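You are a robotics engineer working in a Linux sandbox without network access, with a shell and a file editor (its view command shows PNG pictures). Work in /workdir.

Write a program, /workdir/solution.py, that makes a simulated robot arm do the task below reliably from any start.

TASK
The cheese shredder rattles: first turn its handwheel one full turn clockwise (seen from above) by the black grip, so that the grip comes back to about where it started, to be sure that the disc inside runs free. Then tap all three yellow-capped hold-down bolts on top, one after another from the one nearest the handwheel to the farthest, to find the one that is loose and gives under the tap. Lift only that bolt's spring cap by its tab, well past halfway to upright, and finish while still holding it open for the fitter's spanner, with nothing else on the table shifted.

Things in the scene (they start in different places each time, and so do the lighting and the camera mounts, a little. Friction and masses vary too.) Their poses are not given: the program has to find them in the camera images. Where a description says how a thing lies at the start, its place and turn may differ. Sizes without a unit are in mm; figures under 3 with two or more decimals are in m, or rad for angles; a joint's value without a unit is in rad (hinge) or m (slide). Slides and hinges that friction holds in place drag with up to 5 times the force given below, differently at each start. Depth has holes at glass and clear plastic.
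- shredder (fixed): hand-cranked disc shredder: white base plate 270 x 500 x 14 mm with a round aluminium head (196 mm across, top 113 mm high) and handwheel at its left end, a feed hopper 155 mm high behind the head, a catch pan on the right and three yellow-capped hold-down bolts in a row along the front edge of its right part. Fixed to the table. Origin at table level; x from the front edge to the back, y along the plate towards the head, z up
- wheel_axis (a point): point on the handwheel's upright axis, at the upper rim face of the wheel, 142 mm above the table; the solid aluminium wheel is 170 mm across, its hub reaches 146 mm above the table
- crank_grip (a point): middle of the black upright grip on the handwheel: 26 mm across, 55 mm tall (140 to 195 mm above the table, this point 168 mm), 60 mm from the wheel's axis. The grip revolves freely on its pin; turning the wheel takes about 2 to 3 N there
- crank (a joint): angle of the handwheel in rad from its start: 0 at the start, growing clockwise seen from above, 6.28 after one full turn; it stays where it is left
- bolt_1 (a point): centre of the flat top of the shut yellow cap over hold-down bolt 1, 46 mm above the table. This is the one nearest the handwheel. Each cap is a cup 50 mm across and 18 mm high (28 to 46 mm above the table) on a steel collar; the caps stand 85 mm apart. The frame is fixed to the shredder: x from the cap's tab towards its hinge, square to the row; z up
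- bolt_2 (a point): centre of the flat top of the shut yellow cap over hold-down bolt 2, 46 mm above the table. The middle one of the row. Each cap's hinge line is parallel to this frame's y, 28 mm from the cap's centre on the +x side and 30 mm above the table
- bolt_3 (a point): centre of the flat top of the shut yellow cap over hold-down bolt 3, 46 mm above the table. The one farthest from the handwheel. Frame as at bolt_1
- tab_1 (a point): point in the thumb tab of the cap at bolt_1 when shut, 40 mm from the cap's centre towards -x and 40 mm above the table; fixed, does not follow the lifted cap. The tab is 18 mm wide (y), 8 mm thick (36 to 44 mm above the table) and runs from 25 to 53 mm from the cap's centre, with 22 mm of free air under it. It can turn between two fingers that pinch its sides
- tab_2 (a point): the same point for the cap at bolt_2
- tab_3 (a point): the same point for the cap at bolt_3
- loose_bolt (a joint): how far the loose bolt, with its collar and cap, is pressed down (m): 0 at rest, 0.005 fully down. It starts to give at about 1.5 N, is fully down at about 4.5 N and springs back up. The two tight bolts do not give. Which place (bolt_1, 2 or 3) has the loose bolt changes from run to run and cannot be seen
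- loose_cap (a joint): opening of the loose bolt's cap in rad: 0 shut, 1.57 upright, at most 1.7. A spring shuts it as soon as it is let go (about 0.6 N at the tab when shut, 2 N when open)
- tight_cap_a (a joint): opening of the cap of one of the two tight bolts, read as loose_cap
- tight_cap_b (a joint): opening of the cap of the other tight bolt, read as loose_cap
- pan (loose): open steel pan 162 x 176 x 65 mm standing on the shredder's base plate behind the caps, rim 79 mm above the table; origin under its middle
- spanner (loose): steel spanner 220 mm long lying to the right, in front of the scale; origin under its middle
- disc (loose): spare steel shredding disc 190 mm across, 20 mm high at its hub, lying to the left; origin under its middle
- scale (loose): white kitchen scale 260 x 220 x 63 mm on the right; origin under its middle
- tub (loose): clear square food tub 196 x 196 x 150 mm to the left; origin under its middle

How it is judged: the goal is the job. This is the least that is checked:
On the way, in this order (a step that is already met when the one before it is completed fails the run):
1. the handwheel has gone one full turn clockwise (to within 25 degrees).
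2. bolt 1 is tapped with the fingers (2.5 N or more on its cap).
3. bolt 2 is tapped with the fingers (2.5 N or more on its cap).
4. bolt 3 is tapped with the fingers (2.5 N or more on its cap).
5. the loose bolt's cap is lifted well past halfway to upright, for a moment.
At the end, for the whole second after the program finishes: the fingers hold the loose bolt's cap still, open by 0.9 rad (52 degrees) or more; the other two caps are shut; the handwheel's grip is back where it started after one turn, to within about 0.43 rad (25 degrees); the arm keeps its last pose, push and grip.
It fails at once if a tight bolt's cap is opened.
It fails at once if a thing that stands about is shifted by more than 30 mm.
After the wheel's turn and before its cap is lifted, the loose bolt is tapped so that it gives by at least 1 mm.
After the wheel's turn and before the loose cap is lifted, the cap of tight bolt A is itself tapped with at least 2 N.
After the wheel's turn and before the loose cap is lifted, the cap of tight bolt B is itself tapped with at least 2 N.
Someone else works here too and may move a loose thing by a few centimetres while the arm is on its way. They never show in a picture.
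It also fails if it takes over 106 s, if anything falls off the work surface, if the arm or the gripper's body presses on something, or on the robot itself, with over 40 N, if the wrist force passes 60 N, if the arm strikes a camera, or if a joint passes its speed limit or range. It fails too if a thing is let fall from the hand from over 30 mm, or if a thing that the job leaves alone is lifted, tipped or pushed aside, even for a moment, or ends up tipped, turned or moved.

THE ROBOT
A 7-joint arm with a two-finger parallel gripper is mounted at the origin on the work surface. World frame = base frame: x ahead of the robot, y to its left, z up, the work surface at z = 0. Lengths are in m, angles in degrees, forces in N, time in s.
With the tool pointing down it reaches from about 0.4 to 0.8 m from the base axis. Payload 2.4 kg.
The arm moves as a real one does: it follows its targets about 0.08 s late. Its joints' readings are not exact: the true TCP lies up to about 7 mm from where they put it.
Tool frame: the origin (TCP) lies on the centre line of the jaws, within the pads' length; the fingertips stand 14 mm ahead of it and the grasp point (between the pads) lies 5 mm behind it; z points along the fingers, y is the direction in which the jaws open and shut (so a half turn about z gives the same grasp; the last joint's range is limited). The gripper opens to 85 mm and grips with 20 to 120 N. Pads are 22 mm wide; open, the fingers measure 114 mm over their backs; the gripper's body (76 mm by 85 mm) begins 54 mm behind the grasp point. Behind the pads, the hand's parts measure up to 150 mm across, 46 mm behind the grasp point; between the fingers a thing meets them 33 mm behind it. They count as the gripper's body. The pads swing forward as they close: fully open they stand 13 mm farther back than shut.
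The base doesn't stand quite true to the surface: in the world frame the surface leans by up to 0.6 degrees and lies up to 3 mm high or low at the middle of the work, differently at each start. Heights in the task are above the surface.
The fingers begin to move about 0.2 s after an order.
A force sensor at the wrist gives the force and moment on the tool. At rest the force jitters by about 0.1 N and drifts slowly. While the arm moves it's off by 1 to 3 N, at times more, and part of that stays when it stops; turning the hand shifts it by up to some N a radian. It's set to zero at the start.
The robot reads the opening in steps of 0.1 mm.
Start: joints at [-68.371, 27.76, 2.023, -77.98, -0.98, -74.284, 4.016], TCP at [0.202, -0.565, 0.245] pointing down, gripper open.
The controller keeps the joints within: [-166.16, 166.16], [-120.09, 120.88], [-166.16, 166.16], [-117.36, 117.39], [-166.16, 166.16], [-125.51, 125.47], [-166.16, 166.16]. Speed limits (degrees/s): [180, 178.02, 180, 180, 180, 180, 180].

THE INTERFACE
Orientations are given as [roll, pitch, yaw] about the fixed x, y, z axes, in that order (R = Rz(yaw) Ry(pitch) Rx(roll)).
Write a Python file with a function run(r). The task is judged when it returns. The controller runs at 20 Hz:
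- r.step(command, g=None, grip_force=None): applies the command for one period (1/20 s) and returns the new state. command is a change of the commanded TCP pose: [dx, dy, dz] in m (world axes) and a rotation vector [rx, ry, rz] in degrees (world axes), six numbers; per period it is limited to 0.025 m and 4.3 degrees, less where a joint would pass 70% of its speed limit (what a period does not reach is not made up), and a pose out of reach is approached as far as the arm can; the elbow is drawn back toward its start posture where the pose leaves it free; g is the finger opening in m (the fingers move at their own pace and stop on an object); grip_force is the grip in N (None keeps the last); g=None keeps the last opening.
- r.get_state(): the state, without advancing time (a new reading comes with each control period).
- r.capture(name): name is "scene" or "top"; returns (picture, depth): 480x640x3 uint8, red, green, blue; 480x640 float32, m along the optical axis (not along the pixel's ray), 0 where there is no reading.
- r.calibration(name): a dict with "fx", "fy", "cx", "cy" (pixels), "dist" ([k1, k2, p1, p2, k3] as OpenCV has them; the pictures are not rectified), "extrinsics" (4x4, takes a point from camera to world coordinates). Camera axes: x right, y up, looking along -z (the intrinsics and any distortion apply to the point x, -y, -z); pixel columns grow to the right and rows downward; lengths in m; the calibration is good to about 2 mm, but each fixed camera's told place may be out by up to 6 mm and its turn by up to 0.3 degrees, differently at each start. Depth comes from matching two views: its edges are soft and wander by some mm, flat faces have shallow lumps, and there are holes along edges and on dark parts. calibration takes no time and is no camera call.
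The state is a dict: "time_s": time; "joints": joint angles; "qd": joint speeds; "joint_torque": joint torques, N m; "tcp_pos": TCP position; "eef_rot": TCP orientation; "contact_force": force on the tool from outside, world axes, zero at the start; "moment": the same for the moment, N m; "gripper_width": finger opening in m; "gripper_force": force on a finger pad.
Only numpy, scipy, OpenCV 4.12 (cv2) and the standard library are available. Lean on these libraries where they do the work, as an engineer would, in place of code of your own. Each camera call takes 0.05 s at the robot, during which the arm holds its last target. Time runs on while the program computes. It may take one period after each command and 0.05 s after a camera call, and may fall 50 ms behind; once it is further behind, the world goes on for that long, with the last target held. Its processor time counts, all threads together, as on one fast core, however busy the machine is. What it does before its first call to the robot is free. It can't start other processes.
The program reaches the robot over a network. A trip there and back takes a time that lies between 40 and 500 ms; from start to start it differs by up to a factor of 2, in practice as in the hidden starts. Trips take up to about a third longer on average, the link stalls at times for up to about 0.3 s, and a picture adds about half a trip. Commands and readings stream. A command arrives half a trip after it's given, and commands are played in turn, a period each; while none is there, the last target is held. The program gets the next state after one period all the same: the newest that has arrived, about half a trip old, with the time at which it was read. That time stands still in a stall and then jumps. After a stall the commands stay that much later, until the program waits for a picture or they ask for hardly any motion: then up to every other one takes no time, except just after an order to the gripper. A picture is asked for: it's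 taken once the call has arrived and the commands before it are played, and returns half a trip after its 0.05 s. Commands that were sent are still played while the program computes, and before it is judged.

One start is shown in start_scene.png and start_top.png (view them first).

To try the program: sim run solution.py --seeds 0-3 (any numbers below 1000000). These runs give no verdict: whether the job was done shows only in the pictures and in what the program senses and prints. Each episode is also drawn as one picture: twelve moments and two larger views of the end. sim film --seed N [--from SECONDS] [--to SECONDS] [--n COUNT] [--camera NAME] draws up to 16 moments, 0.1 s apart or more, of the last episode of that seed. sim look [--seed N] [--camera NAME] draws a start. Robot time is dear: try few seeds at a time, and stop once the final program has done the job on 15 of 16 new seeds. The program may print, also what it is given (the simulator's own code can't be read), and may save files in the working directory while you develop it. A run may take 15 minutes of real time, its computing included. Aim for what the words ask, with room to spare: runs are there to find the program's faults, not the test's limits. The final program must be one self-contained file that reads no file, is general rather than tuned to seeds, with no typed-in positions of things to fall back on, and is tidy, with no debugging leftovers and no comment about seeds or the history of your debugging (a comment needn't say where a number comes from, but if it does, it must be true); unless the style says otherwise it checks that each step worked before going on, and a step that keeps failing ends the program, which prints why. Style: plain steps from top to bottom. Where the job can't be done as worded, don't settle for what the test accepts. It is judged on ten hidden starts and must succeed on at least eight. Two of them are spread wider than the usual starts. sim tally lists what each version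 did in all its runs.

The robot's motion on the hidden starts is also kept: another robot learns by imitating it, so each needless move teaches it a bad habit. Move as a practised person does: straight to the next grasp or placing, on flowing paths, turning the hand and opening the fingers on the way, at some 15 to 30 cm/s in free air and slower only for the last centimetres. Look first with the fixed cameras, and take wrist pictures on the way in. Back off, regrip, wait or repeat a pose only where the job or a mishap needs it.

View /workdir/start_scene.png

View /workdir/start_top.png

```bash
cd /workdir; ls -la; sim --help; sim run --help; sim film --help; sim look --help; nproc; python3 -c "import matplotlib; print(matplotlib.__version__)"
```

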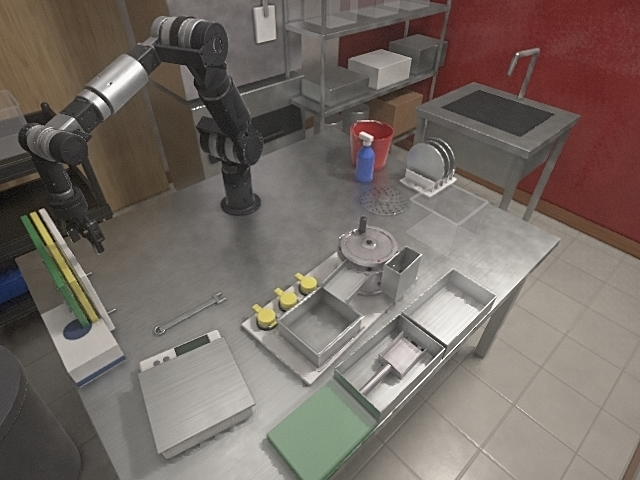

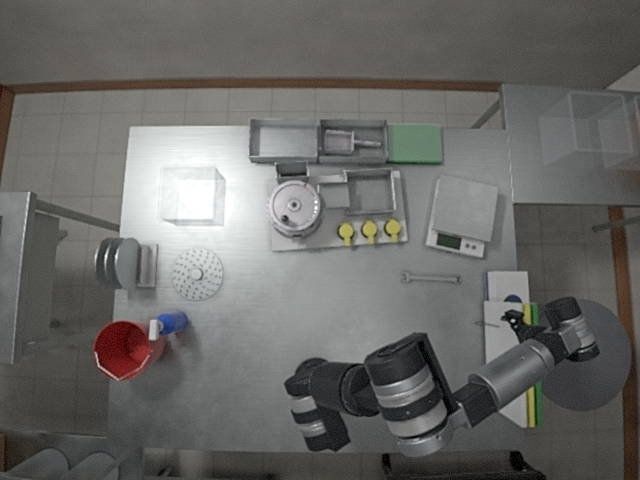

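```text
total 872
drwxr-xr-x  3 agent agent   4096 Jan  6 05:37 .
drwxr-xr-x 23 root  root    4096 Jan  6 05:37 ..
drwxr-xr-x  2 agent agent   4096 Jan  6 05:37 pics
-rw-r--r--  1 agent agent 457247 Jan  1  1970 start_scene.png
-rw-r--r--  1 agent agent 421715 Jan  1  1970 start_top.png
usage: sim [-h] {run,look,film,tally} ...

positional arguments:
  {run,look,film,tally}

options:
  -h, --help            show this help message and exit
usage: sim run [-h] [--seeds SEEDS] [--film] program

positional arguments:
  program

options:
  -h, --help     show this help message and exit
  --seeds SEEDS
  --film
usage: sim film [-h] [--seed SEED] [--from START] [--to STOP] [--n N]
                [--camera CAMERA]

options:
  -h, --help       show this help message and exit
  --seed SEED
  --from START
  --to STOP
  --n N
  --camera CAMERA
usage: sim look [-h] [--seed SEED] [--camera CAMERA]

options:
  -h, --help       show this help message and exit
  --seed SEED
  --camera CAMERA
4
Traceback (most recent call last):
  File "<string>", line 1, in <module>
    import matplotlib; print(matplotlib.__version__)
    ^^^^^^^^^^^^^^^^^
ModuleNotFoundError: No module named 'matplotlib'
```

```bash
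cd /workdir; mkdir -p data; cat > grab.py <<'E'
import numpy as np, pickle, time, os
def run(r):
    d={'state':r.get_state()}
    for n in ('top','scene'):
        d[n]=r.capture(n); d[n+'_cal']=r.calibration(n); print(r.get_state()['time_s'])
    d['top2']=r.capture('top')
    print(d['state']); print(d['top_cal'],d['scene_cal'])
    pickle.dump(d,open('data/g_%d.pkl'%(time.time()*1000),'wb'))
E
sim run grab.py --seeds 0-5; ls data pics; sim tally
```

```text
seed 0: ran (2.23 s)
  peaks (forces smoothed over 0.04 s; joint_speed as a share of its limit): {'wrist_N': 0.02, 'joint_speed': 0.0}
  printed:
    0.2083
    0.5583
    {'time_s': 0.0, 'joints': array([-68.37081   ,  27.81795539,   2.02669703, -78.02896336,
            -0.97451097, -74.28450662,   4.01660515]), 'qd': array([-0.14180674, -0.06133655, -0.11747568, -0.00619458,  0.05003436,
            0.17787623,  0.01245701]), 'joint_torque': array([-1.19571962e-01, -3.48392981e+01, -1.56186620e+00,  1.42729788e+01,
           -6.36723073e-01,  1.79516750e-02,  2.81057770e-02]), 'tcp_pos': array([ 0.20216203, -0.56449055,  0.24430807]), 'eef_rot': array([-1.79999882e+02,  1.14702921e-01, -7.02939967e+01]), 'contact_force': array([0., 0., 0.]), 'moment': array([-0.00405777, -0.00262471, -0.00610352]), 'gripper_force': 0.0, 'gripper_width': 0.085384}
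    {'fx': 349.4437993895458, 'fy': 349.4437993895458, 'cx': 315.1883016313016, 'cy': 236.14651223459148, 'dist': array([-0.06472883,  0.        ,  0.        ,  0.        ,  0.        ]), 'extrinsics': array([[-0.00732515,  0.99035453, -0.13836277,  0.32581241],
           [-0.99996648, -0.00776082, -0.0026095 , -0.01075203],
           [-0.00365814,  0.13833902,  0.99037818,  1.25272781],
           [ 0.        ,  0.        ,  0.        ,  1.        ]])} {'fx': 395.0453374930382, 'fy': 395.0453374930382, 'cx': 317.9183737744041, 'cy': 238.75035805508682, 'dist': array([-0.01540454,  0.        ,  0.        ,  0.        ,  0.        ]), 'extrinsics': array([[ 0.69846657, -0.47903876,  0.53166372,  1.13186233],
           [ 0.71561849,  0.46141757, -0.52438916, -0.64388208],
           [ 0.00588375,  0.74673669,  0.66509375,  0.94472138],
           [ 0.        ,  0.        ,  0.        ,  1.        ]])}
seed 1: ran (2.04 s)
  peaks (forces smoothed over 0.04 s; joint_speed as a share of its limit): {'wrist_N': 0.02, 'joint_speed': 0.0}
  printed:
    0.1667
    0.4333
    {'time_s': 0.0, 'joints': array([-68.37208266,  27.81815988,   2.02619713, -77.98265813,
            -0.97464437, -74.28409304,   4.01638811]), 'qd': array([-0.117818  , -0.01506196,  0.15446055,  0.13793981,  0.07145899,
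            0.08363644,  0.08014873]), 'joint_torque': array([ 2.42738046e-01, -3.49006609e+01, -1.40347024e+00,  1.66873650e+01,
           -5.88738935e-01,  2.56702123e-02,  2.76036198e-02]), 'tcp_pos': array([ 0.20227208, -0.56480463,  0.24462233]), 'eef_rot': array([-1.79997221e+02,  6.82763811e-02, -7.02962180e+01]), 'contact_force': array([0., 0., 0.]), 'moment': array([ 0.00602302, -0.01378039,  0.00407707]), 'gripper_force': 0.0, 'gripper_width': 0.085384}
    {'fx': 349.4437993895458, 'fy': 349.4437993895458, 'cx': 315.1883016313016, 'cy': 236.14651223459148, 'dist': array([-0.06472883,  0.        ,  0.        ,  0.        ,  0.        ]), 'extrinsics': array([[-2.00066942e-02,  9.90059956e-01, -1.39215717e-01,
             3.18624897e-01],
           [-9.99795403e-01, -2.02268329e-02, -1.66477905e-04,
             7.49053004e-03],
           [-2.98071615e-03,  1.39183903e-01,  9.90262065e-01,
             1.27236939e+00],
           [ 0.00000000e+00,  0.00000000e+00,  0.00000000e+00,
             1.00000000e+00]])} {'fx': 395.0453374930382, 'fy': 395.0453374930382, 'cx': 317.9183737744041, 'cy': 238.75035805508682, 'dist': array([-0.01540454,  0.        ,  0.        ,  0.        ,  0.        ]), 'extrinsics': array([[ 0.70994277, -0.45157449,  0.54042737,  1.14197591],
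           [ 0.70425801,  0.45370892, -0.54604841, -0.65953249],
           [ 0.00138481,  0.76826343,  0.64013232,  0.90212827],
           [ 0.        ,  0.        ,  0.        ,  1.        ]])}
seed 2: ran (2.26 s)
  peaks (forces smoothed over 0.04 s; joint_speed as a share of its limit): {'wrist_N': 0.02, 'joint_speed': 0.0}
  printed:
    0.2583
    0.575
    {'time_s': 0.0, 'joints': array([-68.37020609,  27.81801817,   2.02671267, -77.98256057,
            -0.97454278, -74.28421366,   4.01646294]), 'qd': array([ 0.08272293,  0.05257342,  0.09272007, -0.07694498,  0.04041509,
            0.02361353,  0.02603219]), 'joint_torque': array([-2.09430538e-01, -3.48214159e+01, -1.62679109e+00,  1.66722022e+01,
           -6.33464249e-01,  2.30918937e-02, -4.89144775e-03]), 'tcp_pos': array([ 0.20229588, -0.56479682,  0.244624  ]), 'eef_rot': array([-1.79996880e+02,  6.81726081e-02, -7.02939891e+01]), 'contact_force': array([0., 0., 0.]), 'moment': array([ 0.00151688,  0.00791364, -0.00431007]), 'gripper_force': 0.0, 'gripper_width': 0.085384}
    {'fx': 349.4437993895458, 'fy': 349.4437993895458, 'cx': 315.1883016313016, 'cy': 236.14651223459148, 'dist': array([-0.06472883,  0.        ,  0.        ,  0.        ,  0.        ]), 'extrinsics': array([[ 0.01444413,  0.98937949, -0.14463604,  0.31727449],
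           [-0.99969462,  0.01719004,  0.01775319,  0.01489521],
           [ 0.02005094,  0.14433544,  0.98932565,  1.27568833],
           [ 0.        ,  0.        ,  0.        ,  1.        ]])} {'fx': 395.0453374930382, 'fy': 395.0453374930382, 'cx': 317.9183737744041, 'cy': 238.75035805508682, 'dist': array([-0.01540454,  0.        ,  0.        ,  0.        ,  0.        ]), 'extrinsics': array([[ 0.69715643, -0.47104727,  0.5404511 ,  1.14936474],
           [ 0.71682519,  0.47020013, -0.51485288, -0.63890664],
           [-0.01160013,  0.74634195,  0.66546159,  0.92766664],
           [ 0.        ,  0.        ,  0.        ,  1.        ]])}
seed 3: ran (2.26 s)
  peaks (forces smoothed over 0.04 s; joint_speed as a share of its limit): {'wrist_N': 0.03, 'joint_speed': 0.0}
  printed:
    0.225
    0.5667
    {'time_s': 0.0, 'joints': array([-68.36963661,  27.7609493 ,   2.02690017, -78.02913191,
            -0.97419111, -74.28390503,   4.01648286]), 'qd': array([ 0.0169876 ,  0.05643217, -0.02426146, -0.11184785,  0.01119001,
           -0.0249173 ,  0.01756054]), 'joint_torque': array([-3.45005891e-01, -3.91417299e+01, -1.72349348e+00,  1.42200955e+01,
           -6.45299952e-01,  2.42289029e-02,  3.40248851e-02]), 'tcp_pos': array([ 0.20218617, -0.56450829,  0.24490275]), 'eef_rot': array([-1.79997537e+02,  5.73215297e-02, -7.02926021e+01]), 'contact_force': array([0., 0., 0.]), 'moment': array([-0.00400858, -0.00557265, -0.00852155]), 'gripper_force': 0.0, 'gripper_width': 0.085384}
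    {'fx': 349.4437993895458, 'fy': 349.4437993895458, 'cx': 315.1883016313016, 'cy': 236.14651223459148, 'dist': array([-0.06472883,  0.        ,  0.        ,  0.        ,  0.        ]), 'extrinsics': array([[ 0.02337425,  0.99218265, -0.12258561,  0.31988998],
           [-0.99967508,  0.02194958, -0.01295965,  0.00327886],
           [-0.01016764,  0.1228487 ,  0.99237333,  1.27352642],
           [ 0.        ,  0.        ,  0.        ,  1.        ]])} {'fx': 395.0453374930382, 'fy': 395.0453374930382, 'cx': 317.9183737744041, 'cy': 238.75035805508682, 'dist': array([-0.01540454,  0.        ,  0.        ,  0.        ,  0.        ]), 'extrinsics': array([[ 0.69584713, -0.48388858,  0.53070577,  1.1409571 ],
           [ 0.71817738,  0.46445739, -0.51817042, -0.65058569],
           [ 0.00424653,  0.74170828,  0.67070917,  0.93520845],
           [ 0.        ,  0.        ,  0.        ,  1.        ]])}
seed 4: ran (2.11 s)
  peaks (forces smoothed over 0.04 s; joint_speed as a share of its limit): {'wrist_N': 0.02, 'joint_speed': 0.0}
  printed:
    0.2167
    0.475
    {'time_s': 0.0, 'joints': array([-68.37184676,  27.81826725,   2.02632284, -77.98250467,
            -0.97459553, -74.28404358,   4.01627331]), 'qd': array([-0.04623039, -0.05582276, -0.07418397,  0.05738908,  0.05126819,
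           -0.04766513, -0.01685524]), 'joint_torque': array([ 1.98172578e-01, -3.50203626e+01, -1.47827353e+00,  1.66440439e+01,
           -6.25449140e-01,  5.14180973e-02, -1.22850810e-02]), 'tcp_pos': array([ 0.20227631, -0.56480464,  0.24462212]), 'eef_rot': array([-1.79997105e+02,  6.81864551e-02, -7.02957718e+01]), 'contact_force': array([0., 0., 0.]), 'moment': array([ 0.01582807, -0.01136838,  0.01699754]), 'gripper_force': 0.0, 'gripper_width': 0.085384}
    {'fx': 349.4437993895458, 'fy': 349.4437993895458, 'cx': 315.1883016313016, 'cy': 236.14651223459148, 'dist': array([-0.06472883,  0.        ,  0.        ,  0.        ,  0.        ]), 'extrinsics': array([[ 0.01183379,  0.9895418 , -0.14376015,  0.31664933],
           [-0.99985436,  0.00994188, -0.01387141, -0.00405692],
           [-0.01229709,  0.14390336,  0.98951534,  1.27850507],
           [ 0.        ,  0.        ,  0.        ,  1.        ]])} {'fx': 395.0453374930382, 'fy': 395.0453374930382, 'cx': 317.9183737744041, 'cy': 238.75035805508682, 'dist': array([-0.01540454,  0.        ,  0.        ,  0.        ,  0.        ]), 'extrinsics': array([[ 0.68966883, -0.46180129,  0.55776023,  1.15327981],
           [ 0.72397522,  0.45539809, -0.51814329, -0.62116853],
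           [-0.01472371,  0.76115186,  0.64840655,  0.932568  ],
           [ 0.        ,  0.        ,  0.        ,  1.        ]])}
seed 5: ran (2.08 s)
  peaks (forces smoothed over 0.04 s; joint_speed as a share of its limit): {'wrist_N': 0.02, 'joint_speed': 0.0}
  printed:
    0.1167
    0.5167
    {'time_s': 0.0, 'joints': array([-68.37039862,  27.76085961,   2.02658209, -78.02937292,
            -0.9743988 , -74.28457946,   4.01623319]), 'qd': array([-0.07263008, -0.12855939,  0.02853796,  0.00967338,  0.05142245,
           -0.21907942, -0.08826397]), 'joint_torque': array([-1.52581099e-01, -3.88826157e+01, -1.56578699e+00,  1.42580996e+01,
           -6.51599528e-01,  2.09341821e-02,  4.05359911e-02]), 'tcp_pos': array([ 0.20217268, -0.56450731,  0.24490245]), 'eef_rot': array([-1.79997943e+02,  5.81263044e-02, -7.02933359e+01]), 'contact_force': array([0., 0., 0.]), 'moment': array([-0.00133765,  0.00358048,  0.00573954]), 'gripper_force': 0.0, 'gripper_width': 0.085384}
    {'fx': 349.4437993895458, 'fy': 349.4437993895458, 'cx': 315.1883016313016, 'cy': 236.14651223459148, 'dist': array([-0.06472883,  0.        ,  0.        ,  0.        ,  0.        ]), 'extrinsics': array([[-0.01611733,  0.99086532, -0.1338886 ,  0.3182766 ],
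           [-0.99983534, -0.01485492,  0.01042251,  0.00779381],
           [ 0.0083384 ,  0.13403454,  0.99094158,  1.2614463 ],
           [ 0.        ,  0.        ,  0.        ,  1.        ]])} {'fx': 395.0453374930382, 'fy': 395.0453374930382, 'cx': 317.9183737744041, 'cy': 238.75035805508682, 'dist': array([-0.01540454,  0.        ,  0.        ,  0.        ,  0.        ]), 'extrinsics': array([[ 0.69918765, -0.47933445,  0.53044803,  1.13819692],
           [ 0.71463972,  0.44714157, -0.5379168 , -0.65879491],
           [ 0.02065668,  0.75518402,  0.6551873 ,  0.92496579],
           [ 0.        ,  0.        ,  0.        ,  1.        ]])}
6 run
data:
g_1799213883948.pkl
g_1799213883968.pkl
g_1799213883987.pkl
g_1799213884101.pkl
g_1799213888247.pkl
g_1799213888440.pkl

pics:
version 1, grab.py: 6 runs, on seeds 0-5; peak wrist force 0 N, highest fall 0 mm, largest shift of a thing to be left alone 0 mm
The program as it stands hasn't run.
```

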